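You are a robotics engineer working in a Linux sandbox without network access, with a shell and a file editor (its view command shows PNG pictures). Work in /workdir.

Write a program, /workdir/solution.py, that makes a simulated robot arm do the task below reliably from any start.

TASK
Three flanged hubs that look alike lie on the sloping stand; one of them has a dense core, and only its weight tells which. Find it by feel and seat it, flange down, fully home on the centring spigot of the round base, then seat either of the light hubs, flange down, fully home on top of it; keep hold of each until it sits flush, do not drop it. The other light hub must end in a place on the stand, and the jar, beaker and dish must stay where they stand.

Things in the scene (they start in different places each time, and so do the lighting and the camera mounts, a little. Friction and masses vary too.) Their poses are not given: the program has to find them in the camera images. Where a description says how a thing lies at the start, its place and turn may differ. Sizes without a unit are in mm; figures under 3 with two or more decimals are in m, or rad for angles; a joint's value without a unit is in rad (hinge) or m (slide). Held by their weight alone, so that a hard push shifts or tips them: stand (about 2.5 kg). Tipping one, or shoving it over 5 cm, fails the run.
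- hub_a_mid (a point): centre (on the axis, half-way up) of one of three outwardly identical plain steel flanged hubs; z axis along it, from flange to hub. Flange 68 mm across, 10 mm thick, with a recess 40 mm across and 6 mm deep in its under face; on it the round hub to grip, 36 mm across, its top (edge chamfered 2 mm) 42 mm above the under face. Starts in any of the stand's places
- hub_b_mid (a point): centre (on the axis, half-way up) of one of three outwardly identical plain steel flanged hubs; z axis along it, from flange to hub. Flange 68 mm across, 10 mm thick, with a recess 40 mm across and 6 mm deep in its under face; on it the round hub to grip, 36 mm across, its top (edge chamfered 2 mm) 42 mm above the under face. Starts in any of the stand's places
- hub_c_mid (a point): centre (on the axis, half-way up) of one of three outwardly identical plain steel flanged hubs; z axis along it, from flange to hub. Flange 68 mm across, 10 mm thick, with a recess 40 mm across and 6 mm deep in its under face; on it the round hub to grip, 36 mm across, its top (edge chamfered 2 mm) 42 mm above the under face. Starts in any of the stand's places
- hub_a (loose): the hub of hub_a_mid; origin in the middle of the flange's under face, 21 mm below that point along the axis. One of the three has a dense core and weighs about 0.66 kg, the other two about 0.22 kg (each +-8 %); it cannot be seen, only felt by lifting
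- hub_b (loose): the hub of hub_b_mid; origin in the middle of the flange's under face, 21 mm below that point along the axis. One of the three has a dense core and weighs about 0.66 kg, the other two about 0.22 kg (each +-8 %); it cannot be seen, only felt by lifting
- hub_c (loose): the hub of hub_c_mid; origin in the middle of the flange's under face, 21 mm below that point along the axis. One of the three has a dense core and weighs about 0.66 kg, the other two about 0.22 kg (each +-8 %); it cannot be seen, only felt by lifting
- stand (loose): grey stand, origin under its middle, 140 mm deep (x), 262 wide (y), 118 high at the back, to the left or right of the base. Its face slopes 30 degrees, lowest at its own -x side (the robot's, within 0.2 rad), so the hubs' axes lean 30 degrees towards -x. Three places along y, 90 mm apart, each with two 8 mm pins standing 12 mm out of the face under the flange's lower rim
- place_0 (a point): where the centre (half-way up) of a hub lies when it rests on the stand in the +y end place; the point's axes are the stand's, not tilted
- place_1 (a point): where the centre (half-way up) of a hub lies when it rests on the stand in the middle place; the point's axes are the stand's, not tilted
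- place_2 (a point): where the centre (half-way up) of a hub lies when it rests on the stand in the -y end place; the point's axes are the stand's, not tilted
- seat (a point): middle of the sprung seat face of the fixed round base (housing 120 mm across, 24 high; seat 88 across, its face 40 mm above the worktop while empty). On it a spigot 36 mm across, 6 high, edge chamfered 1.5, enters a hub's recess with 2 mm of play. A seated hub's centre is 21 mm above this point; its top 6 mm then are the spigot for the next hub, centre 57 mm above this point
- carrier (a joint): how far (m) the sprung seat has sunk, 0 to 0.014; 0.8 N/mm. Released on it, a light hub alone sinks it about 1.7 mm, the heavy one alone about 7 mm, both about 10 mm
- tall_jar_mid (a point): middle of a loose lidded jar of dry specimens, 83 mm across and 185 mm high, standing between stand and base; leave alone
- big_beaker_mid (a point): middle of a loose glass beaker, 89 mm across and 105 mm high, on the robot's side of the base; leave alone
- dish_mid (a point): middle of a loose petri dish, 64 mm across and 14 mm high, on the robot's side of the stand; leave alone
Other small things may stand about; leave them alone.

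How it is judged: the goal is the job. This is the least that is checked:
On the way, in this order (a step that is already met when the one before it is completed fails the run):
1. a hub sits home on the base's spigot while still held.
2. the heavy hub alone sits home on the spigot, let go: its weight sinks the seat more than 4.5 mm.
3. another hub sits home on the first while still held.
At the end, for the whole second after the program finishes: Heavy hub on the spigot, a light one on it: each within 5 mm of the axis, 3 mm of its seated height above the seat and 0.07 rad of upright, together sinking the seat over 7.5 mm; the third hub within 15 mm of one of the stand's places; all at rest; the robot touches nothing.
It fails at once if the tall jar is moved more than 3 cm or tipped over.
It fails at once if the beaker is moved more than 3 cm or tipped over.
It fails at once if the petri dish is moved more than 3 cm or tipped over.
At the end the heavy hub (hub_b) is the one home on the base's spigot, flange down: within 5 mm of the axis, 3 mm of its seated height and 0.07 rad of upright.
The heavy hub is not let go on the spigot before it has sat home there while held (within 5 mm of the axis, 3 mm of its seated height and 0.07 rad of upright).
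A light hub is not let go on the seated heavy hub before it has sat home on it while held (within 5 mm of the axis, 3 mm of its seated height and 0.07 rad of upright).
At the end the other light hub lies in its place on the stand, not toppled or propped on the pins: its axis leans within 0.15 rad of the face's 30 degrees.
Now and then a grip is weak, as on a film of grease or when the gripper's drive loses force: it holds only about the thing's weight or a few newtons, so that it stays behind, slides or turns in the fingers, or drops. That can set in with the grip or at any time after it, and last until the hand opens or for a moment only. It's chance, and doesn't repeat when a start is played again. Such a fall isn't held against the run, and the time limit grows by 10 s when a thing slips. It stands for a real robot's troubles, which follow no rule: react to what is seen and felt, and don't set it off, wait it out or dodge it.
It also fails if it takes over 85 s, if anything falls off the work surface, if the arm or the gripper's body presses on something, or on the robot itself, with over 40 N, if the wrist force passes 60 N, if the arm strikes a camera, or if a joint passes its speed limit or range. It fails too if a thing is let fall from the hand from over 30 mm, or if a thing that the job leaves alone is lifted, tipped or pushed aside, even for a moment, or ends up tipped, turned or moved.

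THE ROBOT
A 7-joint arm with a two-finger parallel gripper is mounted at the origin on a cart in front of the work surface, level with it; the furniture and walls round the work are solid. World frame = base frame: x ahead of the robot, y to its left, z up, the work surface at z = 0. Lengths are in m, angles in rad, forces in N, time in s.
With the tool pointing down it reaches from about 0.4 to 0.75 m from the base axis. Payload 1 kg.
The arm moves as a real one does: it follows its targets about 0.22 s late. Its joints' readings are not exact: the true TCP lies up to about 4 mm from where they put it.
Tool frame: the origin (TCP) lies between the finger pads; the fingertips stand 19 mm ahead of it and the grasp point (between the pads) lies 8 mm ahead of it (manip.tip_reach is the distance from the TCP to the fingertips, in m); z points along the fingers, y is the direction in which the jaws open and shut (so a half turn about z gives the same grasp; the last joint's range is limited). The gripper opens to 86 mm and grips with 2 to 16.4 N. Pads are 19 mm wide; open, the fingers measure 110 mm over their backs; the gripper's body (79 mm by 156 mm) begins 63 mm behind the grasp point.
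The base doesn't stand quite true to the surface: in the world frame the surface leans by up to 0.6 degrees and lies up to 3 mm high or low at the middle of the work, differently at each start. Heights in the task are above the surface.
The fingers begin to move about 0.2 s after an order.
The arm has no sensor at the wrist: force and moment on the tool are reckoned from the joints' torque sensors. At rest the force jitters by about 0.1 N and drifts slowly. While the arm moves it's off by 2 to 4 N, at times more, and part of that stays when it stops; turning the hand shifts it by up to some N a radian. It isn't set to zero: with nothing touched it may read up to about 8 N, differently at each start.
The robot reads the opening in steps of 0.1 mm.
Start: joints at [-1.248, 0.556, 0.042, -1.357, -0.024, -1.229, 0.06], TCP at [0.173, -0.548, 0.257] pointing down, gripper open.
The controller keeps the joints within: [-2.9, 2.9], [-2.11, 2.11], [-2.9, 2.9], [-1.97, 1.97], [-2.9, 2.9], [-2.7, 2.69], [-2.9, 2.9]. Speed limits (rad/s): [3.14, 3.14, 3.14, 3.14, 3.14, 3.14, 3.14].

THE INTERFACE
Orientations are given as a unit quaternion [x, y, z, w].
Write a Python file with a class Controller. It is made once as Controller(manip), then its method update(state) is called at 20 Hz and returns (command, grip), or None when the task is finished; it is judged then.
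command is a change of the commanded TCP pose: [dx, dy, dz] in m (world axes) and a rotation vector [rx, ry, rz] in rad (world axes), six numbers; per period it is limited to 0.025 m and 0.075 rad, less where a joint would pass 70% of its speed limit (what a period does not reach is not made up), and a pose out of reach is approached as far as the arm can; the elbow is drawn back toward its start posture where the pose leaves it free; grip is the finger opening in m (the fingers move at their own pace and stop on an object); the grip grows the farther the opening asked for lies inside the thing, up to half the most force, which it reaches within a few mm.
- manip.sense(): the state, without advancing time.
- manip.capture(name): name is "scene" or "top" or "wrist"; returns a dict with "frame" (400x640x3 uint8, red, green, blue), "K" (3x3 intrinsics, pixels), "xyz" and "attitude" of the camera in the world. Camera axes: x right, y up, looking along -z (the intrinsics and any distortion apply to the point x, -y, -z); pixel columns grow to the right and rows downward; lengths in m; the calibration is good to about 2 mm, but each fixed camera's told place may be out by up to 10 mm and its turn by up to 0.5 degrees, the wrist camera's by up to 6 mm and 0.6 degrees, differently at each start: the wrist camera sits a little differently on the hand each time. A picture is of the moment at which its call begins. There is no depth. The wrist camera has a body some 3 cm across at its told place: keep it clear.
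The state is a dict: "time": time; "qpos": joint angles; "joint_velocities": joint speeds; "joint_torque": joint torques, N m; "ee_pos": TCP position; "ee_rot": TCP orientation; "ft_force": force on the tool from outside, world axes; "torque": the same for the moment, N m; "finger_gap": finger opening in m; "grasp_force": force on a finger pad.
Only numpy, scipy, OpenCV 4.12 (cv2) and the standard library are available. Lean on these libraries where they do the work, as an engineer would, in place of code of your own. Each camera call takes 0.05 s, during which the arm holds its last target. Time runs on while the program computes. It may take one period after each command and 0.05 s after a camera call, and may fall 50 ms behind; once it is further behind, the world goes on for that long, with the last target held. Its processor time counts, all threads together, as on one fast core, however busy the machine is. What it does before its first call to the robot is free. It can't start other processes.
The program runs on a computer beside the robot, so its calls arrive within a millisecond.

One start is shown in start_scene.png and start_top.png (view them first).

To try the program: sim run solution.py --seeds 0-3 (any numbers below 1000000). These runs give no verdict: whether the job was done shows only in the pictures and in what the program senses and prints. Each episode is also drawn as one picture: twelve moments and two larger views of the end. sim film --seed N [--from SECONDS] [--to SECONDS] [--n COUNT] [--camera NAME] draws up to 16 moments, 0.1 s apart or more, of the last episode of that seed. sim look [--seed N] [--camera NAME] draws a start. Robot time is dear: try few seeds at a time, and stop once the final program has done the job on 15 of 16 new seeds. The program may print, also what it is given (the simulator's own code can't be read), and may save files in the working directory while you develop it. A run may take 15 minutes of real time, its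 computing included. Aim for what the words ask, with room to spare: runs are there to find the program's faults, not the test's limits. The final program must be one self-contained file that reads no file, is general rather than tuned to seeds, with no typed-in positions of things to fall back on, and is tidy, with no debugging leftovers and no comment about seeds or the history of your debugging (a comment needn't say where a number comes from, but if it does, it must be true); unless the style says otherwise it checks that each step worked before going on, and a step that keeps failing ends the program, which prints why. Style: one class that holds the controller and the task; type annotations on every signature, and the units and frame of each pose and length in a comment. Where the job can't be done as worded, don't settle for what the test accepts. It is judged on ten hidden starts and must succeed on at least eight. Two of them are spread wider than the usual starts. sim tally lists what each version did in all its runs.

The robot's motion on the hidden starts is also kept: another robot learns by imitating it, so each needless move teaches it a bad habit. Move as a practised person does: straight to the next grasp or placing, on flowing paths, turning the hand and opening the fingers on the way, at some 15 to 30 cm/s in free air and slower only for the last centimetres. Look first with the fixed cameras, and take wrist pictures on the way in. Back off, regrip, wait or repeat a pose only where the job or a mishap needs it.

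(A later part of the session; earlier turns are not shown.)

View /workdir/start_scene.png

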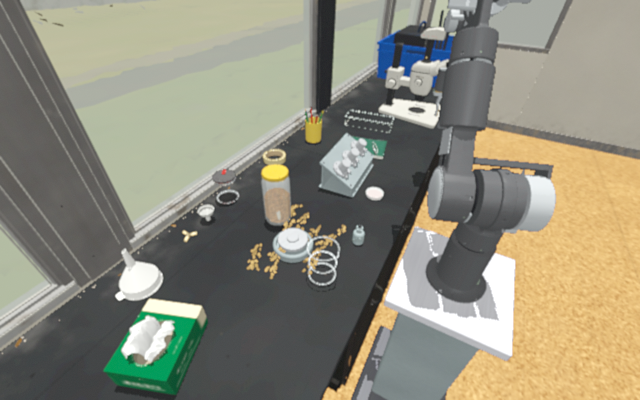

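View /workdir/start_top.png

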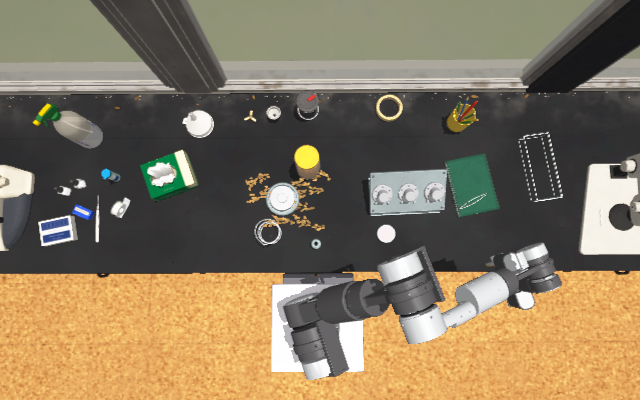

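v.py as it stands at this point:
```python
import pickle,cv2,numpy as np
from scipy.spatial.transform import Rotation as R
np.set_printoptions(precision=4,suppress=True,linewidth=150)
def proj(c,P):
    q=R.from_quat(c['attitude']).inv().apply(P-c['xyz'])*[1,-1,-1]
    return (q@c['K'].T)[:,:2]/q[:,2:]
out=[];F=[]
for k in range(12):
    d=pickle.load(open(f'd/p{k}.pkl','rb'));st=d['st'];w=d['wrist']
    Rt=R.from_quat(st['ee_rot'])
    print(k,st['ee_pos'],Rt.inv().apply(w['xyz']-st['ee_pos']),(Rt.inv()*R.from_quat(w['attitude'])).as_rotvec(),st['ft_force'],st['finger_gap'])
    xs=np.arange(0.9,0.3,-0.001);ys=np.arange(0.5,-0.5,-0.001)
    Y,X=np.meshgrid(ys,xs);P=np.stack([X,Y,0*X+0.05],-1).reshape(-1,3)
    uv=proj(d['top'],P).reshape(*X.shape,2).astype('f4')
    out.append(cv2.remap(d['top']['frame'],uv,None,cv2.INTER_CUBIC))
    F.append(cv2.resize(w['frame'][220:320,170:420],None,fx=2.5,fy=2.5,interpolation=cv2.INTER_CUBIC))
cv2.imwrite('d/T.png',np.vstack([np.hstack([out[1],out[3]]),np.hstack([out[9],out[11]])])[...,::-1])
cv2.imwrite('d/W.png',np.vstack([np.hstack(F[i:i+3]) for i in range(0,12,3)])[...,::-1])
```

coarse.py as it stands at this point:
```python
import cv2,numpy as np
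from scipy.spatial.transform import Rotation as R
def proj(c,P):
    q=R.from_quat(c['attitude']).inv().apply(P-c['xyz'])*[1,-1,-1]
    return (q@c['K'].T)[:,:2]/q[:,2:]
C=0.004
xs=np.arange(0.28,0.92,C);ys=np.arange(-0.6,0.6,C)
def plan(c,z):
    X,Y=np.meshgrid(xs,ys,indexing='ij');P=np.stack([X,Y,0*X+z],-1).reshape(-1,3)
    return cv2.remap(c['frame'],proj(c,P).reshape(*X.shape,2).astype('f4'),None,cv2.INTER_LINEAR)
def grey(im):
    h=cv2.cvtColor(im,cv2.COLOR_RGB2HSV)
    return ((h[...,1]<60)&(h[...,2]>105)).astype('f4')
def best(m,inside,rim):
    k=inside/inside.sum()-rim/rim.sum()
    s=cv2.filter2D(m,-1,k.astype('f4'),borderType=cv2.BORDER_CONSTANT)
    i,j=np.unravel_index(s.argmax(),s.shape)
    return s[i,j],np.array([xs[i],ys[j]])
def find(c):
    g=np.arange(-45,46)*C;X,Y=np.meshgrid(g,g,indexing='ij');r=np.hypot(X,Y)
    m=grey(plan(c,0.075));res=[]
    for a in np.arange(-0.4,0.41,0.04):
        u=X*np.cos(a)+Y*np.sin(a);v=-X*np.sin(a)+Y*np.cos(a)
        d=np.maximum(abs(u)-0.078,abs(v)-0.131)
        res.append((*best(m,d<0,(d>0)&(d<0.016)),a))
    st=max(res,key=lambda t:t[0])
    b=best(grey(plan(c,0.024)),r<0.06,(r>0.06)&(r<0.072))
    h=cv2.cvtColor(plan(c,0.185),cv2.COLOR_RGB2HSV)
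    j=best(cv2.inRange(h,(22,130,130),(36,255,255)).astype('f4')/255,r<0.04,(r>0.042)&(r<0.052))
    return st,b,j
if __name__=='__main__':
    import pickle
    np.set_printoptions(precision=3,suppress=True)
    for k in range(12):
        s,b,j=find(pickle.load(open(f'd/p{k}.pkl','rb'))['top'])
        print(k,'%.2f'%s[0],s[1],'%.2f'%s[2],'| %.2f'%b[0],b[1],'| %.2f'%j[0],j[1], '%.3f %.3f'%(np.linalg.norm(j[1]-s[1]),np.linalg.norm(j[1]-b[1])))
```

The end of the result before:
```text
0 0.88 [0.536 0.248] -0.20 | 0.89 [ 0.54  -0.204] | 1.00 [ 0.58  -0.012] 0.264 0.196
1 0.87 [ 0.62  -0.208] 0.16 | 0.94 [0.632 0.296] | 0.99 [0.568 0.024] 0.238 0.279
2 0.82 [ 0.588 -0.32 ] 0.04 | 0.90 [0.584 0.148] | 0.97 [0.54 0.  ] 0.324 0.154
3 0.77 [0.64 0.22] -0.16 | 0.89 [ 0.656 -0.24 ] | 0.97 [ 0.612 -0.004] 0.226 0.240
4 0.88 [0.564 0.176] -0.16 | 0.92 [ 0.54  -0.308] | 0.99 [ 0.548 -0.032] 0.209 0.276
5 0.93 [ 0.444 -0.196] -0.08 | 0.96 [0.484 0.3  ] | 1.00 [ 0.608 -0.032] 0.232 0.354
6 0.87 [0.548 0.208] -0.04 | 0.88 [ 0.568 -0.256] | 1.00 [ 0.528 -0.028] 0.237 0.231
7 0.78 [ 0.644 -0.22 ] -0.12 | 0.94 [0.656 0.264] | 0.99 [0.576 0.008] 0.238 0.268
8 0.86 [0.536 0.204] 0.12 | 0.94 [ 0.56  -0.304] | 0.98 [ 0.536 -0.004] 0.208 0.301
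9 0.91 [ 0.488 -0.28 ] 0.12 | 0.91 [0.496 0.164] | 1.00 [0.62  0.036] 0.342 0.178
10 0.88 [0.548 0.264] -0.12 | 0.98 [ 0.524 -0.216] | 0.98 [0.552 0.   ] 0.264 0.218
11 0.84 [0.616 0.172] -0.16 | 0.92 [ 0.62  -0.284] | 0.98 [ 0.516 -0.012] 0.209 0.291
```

```bash
cd /workdir; cat > mk.py <<'E'
import sys
c=open('coarse.py').read().split("if __name__")[0]
open(sys.argv[2],'w').write(c+open(sys.argv[1]).read())
E
cat > p2_.py <<'E'
import pickle,glob
class Controller:
    def __init__(s,m):
        s.m=m;s.g=s.run();s.log=[];s.pics=[];s.grip=0.086
    def update(s,st):
        s.st=st
        try: p,r=next(s.g)
        except StopIteration:
            k=len(glob.glob('/workdir/d/q*.pkl'));pickle.dump((s.log,s.pics,s.found),open(f'/workdir/d/q{k}.pkl','wb'));return None
        c=np.r_[p-s.p,(r*s.r.inv()).as_rotvec()];s.p,s.r=p,r
        s.log.append(dict(st,p=p,r=r.as_quat(),grip=s.grip))
        return c,s.grip
    def go(s,p,r,T):
        p0,r0=s.p,s.r;w=(r*r0.inv()).as_rotvec();n=int(T*20)
        for i in range(1,n+1):
            u=i/n;u=u**3*(10-15*u+6*u*u)
            yield p0+(p-p0)*u,R.from_rotvec(w*u)*r0
    def wait(s,T):
        for i in range(int(T*20)): yield s.p,s.r
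    def pic(s):
        st=s.m.sense();s.pics.append((s.m.capture('wrist'),st))
    def run(s):
        s.p=s.st['ee_pos'];s.r=R.from_quat(s.st['ee_rot'])
        s.found=st,b,j=find(s.m.capture('top'))
        side=np.sign(st[1][1]-b[1][1]);a=st[2]
        down=lambda yaw:R.from_euler('z',yaw)*R.from_quat([1,0,0,0])
        s.pic()
        yield from s.wait(1)
        yield from s.go(np.r_[b[1],0.27],down(0),2.5);yield from s.wait(.6);s.pic()
        yield from s.go(np.r_[b[1],0.16],down(0),1);yield from s.wait(.6);s.pic()
        yield from s.go(np.r_[b[1],0.09],down(0),1);yield from s.wait(.6);s.pic()
        for ax in (2,0,1):
            for d in (.001,.001,.001,-.001,-.001,-.001):
                yield from s.go(s.p+np.eye(3)[ax]*d,s.r,.1);yield from s.wait(.4)
        yield from s.go(np.r_[b[1],0.27],down(0),1.2)
        T=R.from_euler('z',a)*R.from_euler('y',-np.pi/6);n=T.apply([0,0,1]);c=np.r_[st[1],0.078]
        r=T*down(side*np.pi/2)
        yield from s.go(c+n*.23,r,2.2);yield from s.wait(.6);s.pic()
        yield from s.go(c+n*.14,r,1);yield from s.wait(.6);s.pic()
        s.grip=.06
        yield from s.go(c+n*.085,r,1);yield from s.wait(.6);s.pic()
        s.grip=.036
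        for d in (.012,-.012,.012,-.012):
            yield from s.go(s.p+n*d,r,.5);yield from s.wait(1)
        s.pic()
E
python3 mk.py p2_.py p2.py; sim run p2.py --seeds 0-1; cat > v.py <<'E'
import pickle,cv2,numpy as np
np.set_printoptions(precision=2,suppress=True,linewidth=170)
from scipy.spatial.transform import Rotation as R
for k in (0,1):
    log,pics,f=pickle.load(open(f'd/q{k}.pkl','rb'))
    I=[p[0]['frame'] for p in pics]
    cv2.imwrite(f'd/W{k}.png',np.vstack([np.hstack(I[i:i+2]) for i in range(0,8,2)])[...,::-1])
    for c,st in pics:
        Rt=R.from_quat(st['ee_rot']);print(1000*Rt.inv().apply(c['xyz']-st['ee_pos']),1000*(Rt.inv()*R.from_quat(c['attitude'])).as_rotvec())
    if k==0:
      for l in log[::3]: print('%.2f'%l['time'],l['p']*1000,(l['ee_pos']-l['p'])*1000,1000*(R.from_quat(l['ee_rot'])*R.from_quat(l['r']).inv()).as_rotvec(),l['ft_force'],'%.4f'%l['finger_gap'])
E
python3 v.py
```

View /workdir/d/W0.png

View /workdir/d/W1.png

```text
seed 0: ran (31.37 s, 0.12 s of it while the program computed)
  peaks (forces smoothed over 0.04 s; joint_speed as a share of its limit): {'wrist_N': 1.87, 'joint_speed': 0.44}
seed 1: ran (31.32 s, 0.07 s of it while the program computed)
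  peaks (forces smoothed over 0.04 s; joint_speed as a share of its limit): {'wrist_N': 1.12, 'joint_speed': 0.31}
seed 0 drawn, picture: /workdir/pics/film_14_0.png
seed 1 drawn, picture: /workdir/pics/film_14_1.png
2 run
[  68.02   17.37 -125.93] [2081.8  2083.12  272.44]
[  68.02   17.37 -125.93] [2081.8  2083.12  272.43]
[  68.02   17.37 -125.94] [2081.81 2083.13  272.44]
[  68.02   17.38 -125.94] [2081.8  2083.13  272.44]
[  68.02   17.37 -125.93] [2081.8  2083.13  272.44]
[  68.02   17.37 -125.93] [2081.8  2083.13  272.44]
[  68.02   17.38 -125.94] [2081.8  2083.13  272.44]
[  68.02   17.38 -125.93] [2081.79 2083.14  272.45]
0.00 [ 174.04 -547.97  257.21] [0. 0. 0.] [0. 0. 0.] [-0.23 -3.33 -0.89] 0.0855
0.33 [ 174.04 -547.97  257.21] [ 0.23 -0.03  0.09] [-0.21 -0.25  0.28] [ 0.17 -2.38 -0.87] 0.0855
0.47 [ 174.04 -547.97  257.21] [ 0.04 -0.09  0.12] [-0.27 -0.11 -0.  ] [-0.24 -1.98 -0.74] 0.0855
0.62 [ 174.04 -547.97  257.21] [ 0.16 -0.06  0.12] [-0.27 -0.2   0.18] [ 0.41 -2.72 -0.57] 0.0855
0.78 [ 174.04 -547.97  257.21] [ 0.23 -0.04  0.11] [-0.25 -0.25  0.27] [-0.26 -2.24 -1.3 ] 0.0855
0.93 [ 174.04 -547.97  257.21] [ 0.09 -0.07  0.11] [-0.25 -0.15  0.07] [-0.52 -1.65 -0.77] 0.0855
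1.07 [ 174.04 -547.97  257.21] [ 0.13 -0.06  0.11] [-0.26 -0.18  0.13] [-0.5  -1.75 -0.57] 0.0855
1.23 [ 174.32 -547.47  257.22] [-0.08 -0.55  0.11] [-0.26 -0.24 -0.53] [-0.43 -2.   -0.2 ] 0.0855
1.38 [ 177.97 -540.75  257.32] [-3.79 -7.29  0.01] [ -0.25  -0.2  -10.69] [-0.55 -1.87  0.45] 0.0855
1.52 [ 188.59 -521.17  257.62] [-13.53 -26.78   1.97] [ -6.88  -1.89 -38.08] [ 0.5  -3.5  -0.09] 0.0855
1.68 [ 208.13 -485.15  258.16] [-25.82 -49.29   0.21] [ -3.22  -0.3  -71.68] [ 0.69 -3.34 -1.6 ] 0.0855
1.82 [ 237.08 -431.8   258.97] [-41.66 -77.74   0.17] [  -4.51    2.3  -111.43] [-0.86 -3.44 -0.64] 0.0855
1.98 [ 274.73 -362.43  260.02] [ -55.72 -106.08    0.41] [  -5.46    1.82 -153.62] [ 0.43 -2.99 -0.88] 0.0855
2.12 [ 319.42 -280.06  261.27] [ -70.76 -133.06    1.24] [  -6.88    1.33 -196.51] [-0.8  -2.63 -0.81] 0.0855
2.27 [ 368.82 -189.02  262.65] [ -82.94 -159.85    1.19] [  -4.09   -4.37 -224.59] [ 0.87 -1.98 -0.1 ] 0.0855
2.42 [420.18 -94.37 264.09] [ -98.56 -189.5     0.93] [  -3.77   -5.84 -240.63] [ 0.9  -1.59 -0.83] 0.0855
2.58 [470.55  -1.53 265.49] [-113.23 -217.07    0.56] [  -3.36   -6.81 -243.44] [ 0.57  0.6  -1.32] 0.0855
2.73 [517.1   84.25 266.79] [-123.54 -237.91    0.01] [  -4.04  -10.63 -232.45] [ 1.61 -1.71 -1.79] 0.0855
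2.88 [557.32 158.36 267.91] [-130.9  -246.24    1.4 ] [  -5.51  -11.07 -208.54] [ 2.48  0.95 -1.05] 0.0855
3.02 [589.3  217.3  268.81] [-127.48 -240.12    1.78] [  -5.55  -10.1  -174.45] [3.04 1.05 0.03] 0.0855
3.17 [611.98 259.11 269.44] [-115.92 -218.35    2.12] [  -4.39   -9.71 -131.43] [2.32 1.17 0.55] 0.0855
3.33 [625.44 283.92 269.82] [-101.96 -190.      2.09] [ -3.04  -8.65 -87.01] [ 1.78  2.65 -1.07] 0.0855
3.48 [631.1  294.34 269.97] [ -88.86 -163.05    1.87] [ -2.21  -7.57 -47.49] [ 3.21  3.69 -0.29] 0.0855
3.62 [632. 296. 270.] [ -79.15 -142.9     1.75] [ -1.65  -6.67 -18.22] [ 2.45  1.3  -2.47] 0.0855
3.77 [632. 296. 270.] [ -74.45 -130.56    0.8 ] [ 0.23 -4.42 -2.09] [ 1.    4.27 -2.78] 0.0855
3.92 [632. 296. 270.] [ -71.39 -132.03   -0.52] [-5.71 -3.66 -1.74] [1.96 2.3  0.67] 0.0855
4.08 [632. 296. 270.] [ -71.23 -130.22   -1.26] [-3.54 -1.53 -0.29] [ 0.68  3.47 -1.71] 0.0855
4.22 [632. 296. 270.] [ -71.04 -130.13   -1.54] [-3.23 -0.85 -0.53] [ 1.02  2.8  -2.05] 0.0855
4.42 [632.   296.   267.07] [ -71.11 -129.68    1.24] [-2.75 -0.35 -0.07] [ 0.09  2.74 -1.93] 0.0855
4.58 [632.   296.   252.06] [ -71.63 -129.98   15.32] [-3.68  1.39 -0.15] [ 1.5   2.83 -1.19] 0.0855
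4.72 [632.   296.   225.24] [ -68.04 -128.85   36.58] [ 0.28 -8.27 -1.13] [ 1.74  2.93 -0.34] 0.0855
4.88 [632.   296.   194.92] [ -69.35 -128.97   46.16] [-0.79 -3.63 -0.68] [2.1  1.91 0.38] 0.0855
5.03 [632.   296.   171.39] [ -69.2  -128.93   42.72] [-1.04 -2.88 -0.58] [ 2.54  3.07 -0.93] 0.0855
5.17 [632.   296.   160.94] [ -69.65 -128.95   26.07] [-1.46 -0.73 -0.39] [ 1.15  2.18 -1.04] 0.0855
5.33 [632. 296. 160.] [ -70.25 -129.1     8.37] [-1.88  0.61 -0.2 ] [ 1.63  3.31 -0.22] 0.0855
5.47 [632. 296. 160.] [ -70.52 -129.3     1.24] [-2.08 -0.4  -0.08] [ 1.22  1.52 -0.46] 0.0855
5.62 [632. 296. 160.] [ -70.65 -129.4    -0.5 ] [-2.09 -1.32 -0.02] [ 0.43  2.14 -0.06] 0.0855
5.78 [632. 296. 160.] [ -71.66 -129.74   -1.7 ] [-2.83  0.6   0.14] [1.29 1.89 0.42] 0.0855
5.92 [632.   296.   159.92] [ -72.85 -130.11   -2.62] [-3.76  3.13  0.38] [ 0.65  3.15 -0.28] 0.0855
6.12 [632.   296.   155.95] [ -72.21 -129.93    1.65] [-3.34  1.88  0.25] [ 1.08  2.64 -0.91] 0.0855
6.28 [632.   296.   143.54] [ -71.29 -129.69   12.96] [-2.53 -0.37 -0.02] [-0.2   2.46 -1.1 ] 0.0855
6.42 [632. 296. 125.] [ -68.94 -128.91   25.44] [-0.69 -5.05 -0.48] [ 1.45  3.62 -0.42] 0.0855
6.58 [632.   296.   106.46] [ -68.78 -128.83   29.62] [-0.63 -4.79 -0.54] [ 2.47  3.06 -0.95] 0.0855
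6.72 [632.   296.    94.05] [ -70.24 -129.21   23.06] [-1.8  -1.02 -0.2 ] [ 2.88  1.57 -1.  ] 0.0855
6.88 [632.   296.    90.08] [ -70.96 -129.43   11.12] [-2.36  0.63 -0.08] [ 2.1   2.3  -0.75] 0.0855
7.03 [632. 296.  90.] [ -71.12 -129.52    2.25] [-2.5   0.6  -0.03] [ 2.9   1.6  -0.21] 0.0855
7.17 [632. 296.  90.] [ -70.86 -129.5    -0.42] [-2.3  -0.72 -0.03] [ 1.02  1.59 -0.67] 0.0855
7.33 [632. 296.  90.] [ -71.34 -129.66   -1.38] [-2.57 -0.07  0.01] [0.73 1.55 0.02] 0.0855
7.47 [632. 296.  90.] [ -72.06 -129.9    -2.03] [-3.06  1.34  0.08] [ 0.19  1.76 -0.43] 0.0855
7.67 [632. 296.  91.] [ -73.   -130.19   -3.7 ] [-3.69  3.17  0.17] [ 1.93  2.01 -0.22] 0.0855
7.83 [632. 296.  91.] [ -71.95 -129.86   -2.96] [-2.82  0.89  0.07] [1.66 2.28 0.19] 0.0855
7.97 [632. 296.  91.] [ -71.05 -129.54   -2.18] [-1.95 -1.25 -0.08] [ 2.85  1.01 -0.45] 0.0855
8.12 [632.  296.   91.5] [ -70.9  -129.51   -2.05] [-1.98 -1.48 -0.08] [2.63 1.58 0.05] 0.0855
8.28 [632. 296.  92.] [ -71.18 -129.58   -2.78] [-2.34 -0.19 -0.12] [ 1.21  1.75 -0.32] 0.0855
8.43 [632. 296.  92.] [ -70.98 -129.56   -2.1 ] [-2.35 -0.57 -0.09] [ 1.    1.64 -0.42] 0.0855
8.57 [632. 296.  92.] [ -71.01 -129.57   -1.7 ] [-2.33 -0.62 -0.1 ] [ 0.97  1.56 -0.36] 0.0855
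8.72 [632. 296.  93.] [ -70.96 -129.56   -2.33] [-2.23 -0.97 -0.12] [ 0.88  2.19 -0.51] 0.0855
8.88 [632. 296.  93.] [ -70.98 -129.57   -1.87] [-2.29 -0.8  -0.12] [0.56 2.33 0.23] 0.0855
9.03 [632. 296.  93.] [ -71.12 -129.59   -2.07] [-2.47 -0.01 -0.13] [ 1.11  1.55 -1.02] 0.0855
9.18 [632. 296.  92.] [ -71.11 -129.61   -0.95] [-2.52 -0.05 -0.11] [ 1.73  1.25 -0.09] 0.0855
9.32 [632. 296.  92.] [ -71.2  -129.65   -1.12] [-2.65  0.17 -0.11] [1.26 2.57 0.29] 0.0855
9.47 [632. 296.  92.] [ -71.49 -129.75   -1.63] [-2.96  1.1  -0.12] [ 1.69  1.63 -0.28] 0.0855
9.62 [632.  296.   91.5] [ -71.46 -129.75   -1.17] [-2.96  1.01 -0.12] [ 1.73  1.84 -0.03] 0.0855
9.78 [632. 296.  91.] [ -71.34 -129.72   -0.78] [-2.81  0.53 -0.12] [0.47 1.84 0.12] 0.0855
9.93 [632. 296.  91.] [ -71.3  -129.67   -1.49] [-2.67  0.38 -0.12] [-0.05  1.79 -0.72] 0.0855
10.07 [632. 296.  91.] [ -71.14 -129.63   -1.63] [-2.54 -0.07 -0.11] [ 0.49  1.3  -0.88] 0.0855
10.22 [632. 296.  90.] [ -71.09 -129.61   -0.67] [-2.47 -0.29 -0.13] [ 0.64  1.19 -1.16] 0.0855
10.38 [632. 296.  90.] [ -71.1  -129.6    -1.28] [-2.44 -0.25 -0.13] [ 1.26  1.34 -0.51] 0.0855
10.53 [632. 296.  90.] [ -71.1  -129.61   -1.62] [-2.46 -0.25 -0.12] [1.4  2.1  0.03] 0.0855
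10.68 [633. 296.  90.] [ -72.07 -129.6    -1.66] [-2.43 -0.36 -0.12] [ 1.7   2.01 -0.24] 0.0855
10.82 [633. 296.  90.] [ -71.47 -129.47   -1.66] [-2.12 -1.13 -0.05] [ 2.49  2.47 -0.14] 0.0855
10.97 [633. 296.  90.] [ -70.77 -129.49   -1.7 ] [-1.88 -1.91 -0.21] [ 2.73  2.58 -0.27] 0.0855
11.12 [633.5 296.   90. ] [ -71.11 -129.41   -1.7 ] [-1.77 -2.07 -0.12] [ 3.18  2.74 -1.25] 0.0855
11.28 [634. 296.  90.] [ -71.75 -129.5    -1.68] [-2.17 -1.   -0.07] [ 2.21  1.83 -0.84] 0.0855
11.43 [634. 296.  90.] [ -71.19 -129.59   -1.7 ] [-2.29 -0.82 -0.18] [ 3.09  1.98 -0.6 ] 0.0855
11.57 [634. 296.  90.] [ -71.08 -129.59   -1.71] [-2.35 -0.54 -0.14] [ 3.22  1.66 -0.7 ] 0.0855
11.72 [635. 296.  90.] [ -72.06 -129.6    -1.68] [-2.42 -0.4  -0.11] [ 2.95  1.63 -0.75] 0.0855
11.88 [635. 296.  90.] [ -71.43 -129.57   -1.68] [-2.37 -0.53 -0.1 ] [ 2.42  0.64 -1.07] 0.0855
12.03 [635. 296.  90.] [ -71.16 -129.64   -1.72] [-2.44 -0.38 -0.19] [ 2.61  0.47 -1.  ] 0.0855
12.18 [634. 296.  90.] [ -70.09 -129.6    -1.69] [-2.42 -0.38 -0.12] [ 2.38  0.41 -0.93] 0.0855
12.32 [634. 296.  90.] [ -70.2  -129.57   -1.65] [-2.47 -0.38 -0.22] [ 2.51  0.37 -0.41] 0.0855
12.47 [634. 296.  90.] [ -70.37 -129.36   -1.62] [-2.41 -0.31 -0.08] [2.03 0.54 0.17] 0.0855
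12.62 [633.5 296.   90. ] [ -69.96 -129.43   -1.58] [-2.49 -0.28 -0.18] [1.91 1.11 0.41] 0.0855
12.78 [633. 296.  90.] [ -69.3  -129.35   -1.55] [-2.2  -1.09 -0.26] [1.06 1.39 0.31] 0.0855
12.93 [633. 296.  90.] [ -70.01 -129.3    -1.98] [-2.29 -0.61 -0.12] [ 1.92  1.62 -0.76] 0.0855
13.07 [633. 296.  90.] [ -70.83 -129.56   -2.44] [-2.74  0.48 -0.12] [2.22 1.35 0.02] 0.0855
13.22 [632. 296.  90.] [ -70.18 -129.66   -2.63] [-2.87  0.96 -0.17] [ 1.6   0.93 -0.12] 0.0855
13.38 [632. 296.  90.] [ -71.1  -129.75   -3.17] [-3.22  2.12 -0.16] [2.62 1.31 0.15] 0.0855
13.53 [632. 296.  90.] [ -71.45 -129.72   -3.3 ] [-3.21  2.22 -0.07] [3.02 1.82 0.28] 0.0855
13.68 [632. 297.  90.] [ -71.18 -130.69   -2.16] [-2.78  0.44 -0.12] [ 2.45  1.81 -0.59] 0.0855
13.82 [632. 297.  90.] [ -71.29 -130.44   -1.95] [-2.74  0.22  0.07] [ 2.87  2.76 -1.97] 0.0855
13.97 [632. 297.  90.] [ -71.52 -129.76   -1.96] [-2.53  0.28  0.85] [ 2.07  2.78 -2.11] 0.0855
14.12 [632.  297.5  90. ] [ -71.56 -130.35   -1.95] [-2.69  0.29  0.53] [ 1.83  3.13 -1.83] 0.0855
14.28 [632. 298.  90.] [ -71.64 -130.76   -1.94] [-2.75  0.32  0.47] [ 1.67  3.22 -1.81] 0.0855
14.43 [632. 298.  90.] [ -71.88 -130.02   -1.93] [-2.56  0.36  1.44] [ 1.4   2.62 -2.25] 0.0855
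14.57 [632. 298.  90.] [ -71.93 -129.97   -1.9 ] [-2.69  0.29  0.75] [ 1.3   2.83 -2.21] 0.0855
14.72 [632. 299.  90.] [ -71.48 -130.75   -1.65] [-2.34 -0.61  0.24] [ 2.06  2.44 -1.49] 0.0855
14.88 [632. 299.  90.] [ -71.03 -130.03   -1.13] [-2.06 -1.41  0.07] [ 1.55  3.06 -1.85] 0.0855
15.03 [632. 299.  90.] [ -70.87 -129.56   -0.87] [-1.9  -1.8   0.14] [ 1.17  1.96 -1.35] 0.0855
15.18 [632. 298.  90.] [ -70.79 -128.57   -0.76] [-1.94 -1.93 -0.11] [ 0.98  1.71 -0.99] 0.0855
15.32 [632. 298.  90.] [ -70.79 -128.66   -0.75] [-1.92 -1.9  -0.5 ] [ 1.06  1.74 -1.66] 0.0855
15.47 [632. 298.  90.] [ -70.79 -128.76   -0.73] [-1.91 -1.91 -0.88] [ 1.2   1.53 -1.37] 0.0855
15.62 [632.  297.5  90. ] [ -70.77 -128.39   -0.71] [-1.93 -1.93 -0.62] [ 0.96  1.33 -1.96] 0.0855
15.78 [632. 297.  90.] [ -70.78 -127.96   -0.7 ] [-1.92 -1.91  0.33] [ 0.72  1.72 -2.13] 0.0855
15.93 [632. 297.  90.] [ -70.78 -128.09   -0.69] [-1.94 -1.91  1.3 ] [-0.16  2.15 -2.33] 0.0855
16.07 [632. 297.  90.] [ -70.78 -128.17   -0.68] [-1.93 -1.89  1.68] [-0.22  1.55 -1.78] 0.0855
16.23 [632. 296.  90.] [ -71.13 -127.35   -1.43] [-2.24 -0.39  1.69] [-0.25  1.81 -0.84] 0.0855
16.38 [632. 296.  90.] [ -70.63 -128.54   -1.36] [-2.26 -0.76  0.69] [ 0.7   0.99 -0.74] 0.0855
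16.52 [632. 296.  90.] [ -70.19 -128.91   -1.33] [-1.88 -1.76  0.38] [ 0.78  2.3  -1.02] 0.0855
16.68 [632.   296.    90.92] [ -70.09 -129.61   -2.23] [-2.18 -1.86 -0.89] [ 0.17  2.52 -0.16] 0.0855
16.82 [632.   296.   101.61] [ -70.91 -129.7   -13.38] [-2.59 -0.2  -0.31] [ 0.37  1.84 -0.7 ] 0.0855
16.98 [632.   296.   127.78] [ -73.61 -130.59  -39.01] [-5.38  8.4  -0.39] [ 1.01  1.52 -1.93] 0.0855
17.12 [632. 296. 166.] [ -74.61 -131.2   -60.14] [-6.43 10.28 -0.88] [ 0.52  3.86 -1.29] 0.0855
17.27 [632.   296.   207.61] [ -72.83 -132.13  -70.31] [-6.55  6.04 -3.22] [ 1.84  1.77 -0.8 ] 0.0855
17.43 [632.  296.  242.6] [ -71.94 -133.74  -66.83] [-7.16  4.24 -6.47] [ 1.74  2.1  -1.36] 0.0855
17.57 [632.   296.   263.61] [ -71.72 -132.75  -49.67] [-4.35  2.99 -5.74] [ 2.42  3.28 -2.05] 0.0855
17.73 [632.   296.   269.88] [ -71.76 -132.54  -26.3 ] [-2.83  1.89 -4.83] [ 2.99  3.98 -0.18] 0.0855
17.88 [631.89 295.54 270.01] [ -71.64 -131.82  -10.09] [-3.55  1.58 -3.17] [ 2.22  1.62 -1.32] 0.0855
18.02 [630.46 289.58 270.09] [ -70.3  -124.15   -4.86] [-7.55  6.24 15.  ] [ 0.66  2.5  -1.65] 0.0855
18.18 [626.36 272.55 270.32] [ -65.78 -108.99   -2.34] [-20.23  14.74  55.06] [ 1.94  1.44 -1.26] 0.0855
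18.32 [619.01 241.93 270.74] [-60.33 -84.94  -1.48] [-33.19  26.08 114.19] [0.6  2.7  0.09] 0.0855
18.48 [608.41 197.83 271.35] [-54.97 -65.34  -1.96] [-54.16  43.26 169.7 ] [ 1.92  2.63 -1.09] 0.0855
18.62 [595.07 142.36 272.11] [-49.54 -44.01  -1.77] [-70.44  58.29 223.9 ] [ 2.23  2.33 -1.46] 0.0855
18.77 [579.87  79.11 272.98] [-45.03 -28.7   -1.38] [-83.8   70.35 266.15] [ 1.76  2.32 -2.32] 0.0855
18.93 [563.89  12.61 273.9 ] [-42.32 -19.88  -1.06] [-91.    77.84 291.56] [0.94 0.56 0.23] 0.0855
19.07 [548.3  -52.25 274.79] [-41.79 -18.77  -0.89] [-91.68  79.94 295.46] [ 1.88 -0.44 -0.57] 0.0855
19.23 [ 534.24 -110.77  275.6 ] [-43.46 -25.44  -0.84] [-86.25  76.44 277.37] [ 2.06 -1.29  0.11] 0.0855
19.38 [ 522.65 -158.98  276.26] [-48.25 -38.87   1.77] [-77.35  63.51 238.96] [-0.1  -2.64  0.27] 0.0855
19.52 [ 514.19 -194.21  276.74] [-54.73 -57.76   0.87] [-62.32  51.68 185.21] [-0.91 -3.86 -3.09] 0.0855
19.68 [ 509.04 -215.64  277.04] [-61.32 -80.74   1.23] [-45.6   36.58 124.24] [-2.63 -4.14  1.54] 0.0855
19.82 [ 506.83 -224.83  277.17] [ -69.89 -105.15    1.66] [-32.41  23.01  63.49] [-2.03 -4.22 -0.67] 0.0855
19.98 [ 506.47 -226.32  277.19] [ -73.72 -120.96    1.81] [-17.79  10.53  21.16] [-2.44 -3.59 -0.61] 0.0855
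20.12 [ 506.47 -226.32  277.19] [ -72.64 -126.92    0.18] [-6.69  4.48  5.62] [-1.73 -1.73 -0.85] 0.0855
20.27 [ 506.47 -226.32  277.19] [ -71.02 -127.51   -0.66] [1.56 0.88 1.36] [-2.25 -2.83 -1.01] 0.0855
20.43 [ 506.47 -226.32  277.19] [ -70.24 -129.25   -1.51] [0.47 1.45 0.55] [-1.32 -1.97 -2.42] 0.0855
20.57 [ 506.47 -226.32  277.19] [ -69.43 -130.69   -2.25] [-0.44  1.99  0.35] [-1.12 -3.81 -0.38] 0.0855
20.77 [ 507.65 -226.13  275.11] [ -71.6  -130.34   -0.75] [ 0.61  3.32 -0.19] [-2.63 -4.41  0.85] 0.0855
20.93 [ 513.71 -225.15  264.48] [ -77.54 -131.2    10.04] [-0.93  2.24 -0.62] [-2.56 -3.99  0.27] 0.0855
21.07 [ 524.54 -223.4   245.47] [ -85.32 -132.32   26.19] [-4.73 -1.22 -0.85] [-2.04 -5.12  0.41] 0.0855
21.23 [ 536.79 -221.43  223.99] [ -90.32 -133.73   34.61] [-6.65  0.56 -1.23] [-2.78 -2.85  0.6 ] 0.0855
21.38 [ 546.3  -219.89  207.31] [ -89.95 -134.32   29.98] [-2.61  2.91 -3.49] [-1.94 -3.45 -0.14] 0.0855
21.52 [ 550.51 -219.21  199.91] [ -84.18 -134.06   18.08] [-1.54  3.54 -5.06] [-0.11 -3.33  0.07] 0.0855
21.68 [ 550.89 -219.15  199.24] [ -76.29 -131.39    5.35] [ 0.2   3.52 -2.47] [-2.55 -3.7  -0.03] 0.0855
21.82 [ 550.89 -219.15  199.24] [ -72.16 -129.88    0.4 ] [-0.59  2.12 -0.33] [-1.79 -2.09  0.53] 0.0855
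21.98 [ 550.89 -219.15  199.24] [ -69.12 -127.3    -0.55] [ 0.17 -0.41  3.85] [-3.72 -4.08 -2.64] 0.0855
22.12 [ 550.89 -219.15  199.24] [ -70.06 -128.34   -1.74] [-0.21  1.83  2.09] [-2.14 -3.55 -1.04] 0.0855
22.27 [ 550.93 -219.15  199.19] [ -70.65 -128.84   -2.65] [0.9  3.16 0.91] [-1.06 -3.8   0.2 ] 0.0855
22.48 [ 552.47 -218.9   196.48] [ -72.73 -129.58   -0.95] [ 1.92  4.52 -0.24] [-1.42 -2.71 -0.03] 0.0855
22.62 [ 557.28 -218.12  188.04] [ -76.96 -130.54    6.85] [ 0.96  3.93 -0.65] [-3.07 -2.4   0.64] 0.0743
22.77 [ 564.47 -216.96  175.43] [ -80.69 -131.86   18.84] [-4.82 -1.27 -0.68] [-0.91 -2.72  1.46] 0.0607
22.93 [ 571.66 -215.8   162.81] [ -82.93 -132.37   20.85] [-3.72  0.63 -1.13] [-1.86 -1.46  0.01] 0.0600
23.07 [ 576.47 -215.02  154.37] [ -82.13 -133.06   15.47] [-2.17  3.9  -2.88] [-2.38 -1.7   0.41] 0.0600
23.23 [ 578.01 -214.78  151.67] [ -77.78 -132.35    6.97] [-0.57  3.88 -3.63] [ 0.44 -3.52 -1.  ] 0.0600
23.38 [ 578.04 -214.77  151.61] [ -73.34 -130.51    0.9 ] [ 0.05  3.   -1.51] [-1.95 -4.13 -0.41] 0.0600
23.52 [ 578.04 -214.77  151.61] [ -71.01 -129.36   -0.7 ] [-0.35  0.92  0.17] [-1.86 -2.2  -0.69] 0.0600
23.68 [ 578.04 -214.77  151.61] [ -69.7  -127.87   -1.19] [-0.3   1.01  2.6 ] [-1.61 -2.93 -0.7 ] 0.0600
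23.82 [ 578.04 -214.77  151.61] [ -69.73 -127.7    -1.75] [-0.05  1.93  3.07] [-0.11 -4.01 -0.35] 0.0600
24.02 [ 577.7  -214.83  152.21] [ -70.4  -128.83   -3.01] [0.36 3.   0.76] [-1.41 -2.19 -1.33] 0.0600
24.18 [ 575.08 -215.25  156.81] [ -68.27 -128.75   -7.97] [1.08 3.75 0.  ] [-2.24 -2.57  0.17] 0.0600
24.32 [ 572.46 -215.67  161.4 ] [ -67.38 -128.86  -12.54] [ 2.14  5.79 -1.47] [-1.78 -2.56 -0.97] 0.0411
24.48 [ 572.12 -215.73  162.  ] [ -69.09 -129.72   -6.64] [-0.2   3.36 -1.38] [-1.47 -2.89 -2.12] 0.0362
24.62 [ 572.12 -215.73  162.  ] [ -70.48 -129.87   -2.98] [-1.06  2.37 -0.98] [-0.48 -2.68 -1.35] 0.0360
24.77 [ 572.12 -215.73  162.  ] [ -70.91 -129.63   -2.13] [-0.67  2.44 -0.5 ] [-1.   -2.47 -0.77] 0.0360
24.93 [ 572.12 -215.73  162.  ] [ -71.07 -129.51   -1.9 ] [-0.32  2.59 -0.2 ] [-1.07 -2.72 -1.06] 0.0360
25.07 [ 572.12 -215.73  162.  ] [ -71.16 -129.31   -1.81] [0.25 2.8  0.19] [-0.5  -2.81 -0.98] 0.0360
25.23 [ 572.12 -215.73  162.  ] [ -71.25 -129.1    -1.78] [0.85 3.05 0.59] [-0.81 -2.36 -0.4 ] 0.0360
25.38 [ 572.12 -215.73  162.  ] [ -71.17 -129.29   -1.73] [0.28 2.77 0.26] [-1.05 -2.14 -1.33] 0.0360
25.52 [ 572.46 -215.67  161.4 ] [ -71.47 -129.5    -1.1 ] [-0.15  2.59 -0.02] [-0.85 -2.27 -0.93] 0.0360
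25.68 [ 575.08 -215.25  156.81] [ -73.93 -130.08    3.41] [-0.7   2.3  -0.29] [-0.62 -1.97 -1.09] 0.0360
25.82 [ 577.7  -214.83  152.21] [ -74.85 -130.81    8.2 ] [-4.17 -0.66 -0.56] [-1.98 -1.39 -0.64] 0.0360
25.98 [ 578.04 -214.77  151.61] [ -73.18 -130.87    5.1 ] [-4.51 -1.01 -1.36] [-0.26 -3.8  -0.85] 0.0360
26.12 [ 578.04 -214.77  151.61] [ -72.   -130.36    0.54] [-1.92  1.21 -1.4 ] [-3.24 -3.8  -1.34] 0.0360
26.27 [ 578.04 -214.77  151.61] [ -71.24 -130.01   -0.84] [-1.46  1.69 -0.76] [-1.75 -2.84 -0.92] 0.0360
26.43 [ 578.04 -214.77  151.61] [ -70.53 -129.5    -1.13] [-1.42  1.56  0.44] [-1.93 -3.46 -1.  ] 0.0360
26.57 [ 578.04 -214.77  151.61] [ -70.54 -128.73   -1.63] [-0.45  2.32  1.32] [-1.57 -4.06 -1.33] 0.0360
26.73 [ 578.04 -214.77  151.61] [ -70.89 -129.38   -1.73] [-0.74  2.44  0.2 ] [-1.41 -3.83 -0.52] 0.0360
26.88 [ 578.04 -214.77  151.61] [ -71.   -129.45   -1.89] [-0.38  2.58 -0.06] [-1.51 -3.9  -0.02] 0.0360
27.02 [ 577.7  -214.83  152.21] [ -70.77 -129.49   -2.66] [-0.18  2.78 -0.3 ] [-1.51 -3.73 -1.06] 0.0360
27.18 [ 575.08 -215.25  156.81] [ -68.3  -129.02   -7.43] [ 0.29  3.15 -0.34] [-1.4  -4.45 -0.71] 0.0360
27.32 [ 572.46 -215.67  161.4 ] [ -67.16 -128.99  -12.35] [ 1.99  5.25 -1.46] [-1.11 -3.58 -1.21] 0.0360
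27.48 [ 572.12 -215.73  162.  ] [ -68.79 -129.07   -7.38] [ 1.33  3.76 -0.42] [-1.59 -4.99 -1.6 ] 0.0360
27.62 [ 572.12 -215.73  162.  ] [ -69.93 -129.6    -3.08] [-0.74  1.88 -0.19] [-1.53 -3.05 -0.67] 0.0360
27.77 [ 572.12 -215.73  162.  ] [ -70.91 -129.45   -2.31] [-0.29  2.64 -0.27] [-1.2  -2.64  0.1 ] 0.0360
27.93 [ 572.12 -215.73  162.  ] [ -71.35 -129.88   -1.97] [-0.76  2.85 -0.99] [-1.11 -1.9  -0.86] 0.0360
28.07 [ 572.12 -215.73  162.  ] [ -71.58 -130.09   -1.84] [-0.87  2.97 -1.32] [-0.57 -2.47 -0.71] 0.0360
28.23 [ 572.12 -215.73  162.  ] [ -71.1  -129.47   -1.75] [-0.32  2.57 -0.14] [-0.09 -2.47 -1.67] 0.0360
28.38 [ 572.12 -215.73  162.  ] [ -71.2  -129.52   -1.73] [-0.21  2.69 -0.16] [ 0.06 -2.84 -1.65] 0.0360
28.52 [ 572.46 -215.67  161.4 ] [ -71.51 -129.43   -1.12] [0.04 2.72 0.1 ] [-0.43 -3.07 -1.35] 0.0360
28.68 [ 575.08 -215.25  156.81] [ -74.09 -129.73    3.42] [0.32 2.78 0.38] [-0.5  -3.34 -1.82] 0.0360
28.82 [ 577.7  -214.83  152.21] [ -75.25 -130.89    8.32] [-3.73 -0.31 -0.77] [-1.3  -2.92 -1.54] 0.0360
28.98 [ 578.04 -214.77  151.61] [ -74.22 -131.36    4.63] [-3.57  0.32 -2.69] [-0.84 -2.74  0.29] 0.0360
29.12 [ 578.04 -214.77  151.61] [ -73.4  -131.31    0.04] [-1.29  2.55 -3.71] [-0.58 -0.84 -1.44] 0.0360
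29.27 [ 578.04 -214.77  151.61] [ -72.15 -130.11   -1.32] [-0.35  2.68 -1.72] [-1.8  -2.51 -0.23] 0.0360
29.43 [ 578.04 -214.77  151.61] [ -71.56 -129.61   -1.67] [-0.    2.51 -1.13] [-2.82 -3.33 -0.09] 0.0360
29.57 [ 578.04 -214.77  151.61] [ -71.31 -129.4    -1.78] [-0.2   2.64 -0.39] [-1.94 -2.62  0.61] 0.0360
29.73 [ 578.04 -214.77  151.61] [ -71.05 -129.21   -1.79] [-0.33  2.59  0.15] [-2.24 -3.4   0.13] 0.0360
29.88 [ 578.04 -214.77  151.61] [ -70.83 -129.08   -1.78] [-0.46  2.53  0.59] [-2.48 -3.55 -0.65] 0.0360
[  68.02   17.37 -125.93] [2081.81 2083.11  272.44]
[  68.02   17.37 -125.94] [2081.8  2083.13  272.44]
[  68.02   17.38 -125.94] [2081.79 2083.13  272.44]
[  68.02   17.37 -125.94] [2081.8  2083.13  272.45]
[  68.02   17.37 -125.94] [2081.79 2083.13  272.45]
[  68.02   17.37 -125.94] [2081.8  2083.13  272.45]
[  68.02   17.37 -125.94] [2081.8  2083.13  272.44]
[  68.02   17.37 -125.94] [2081.8  2083.13  272.43]
```

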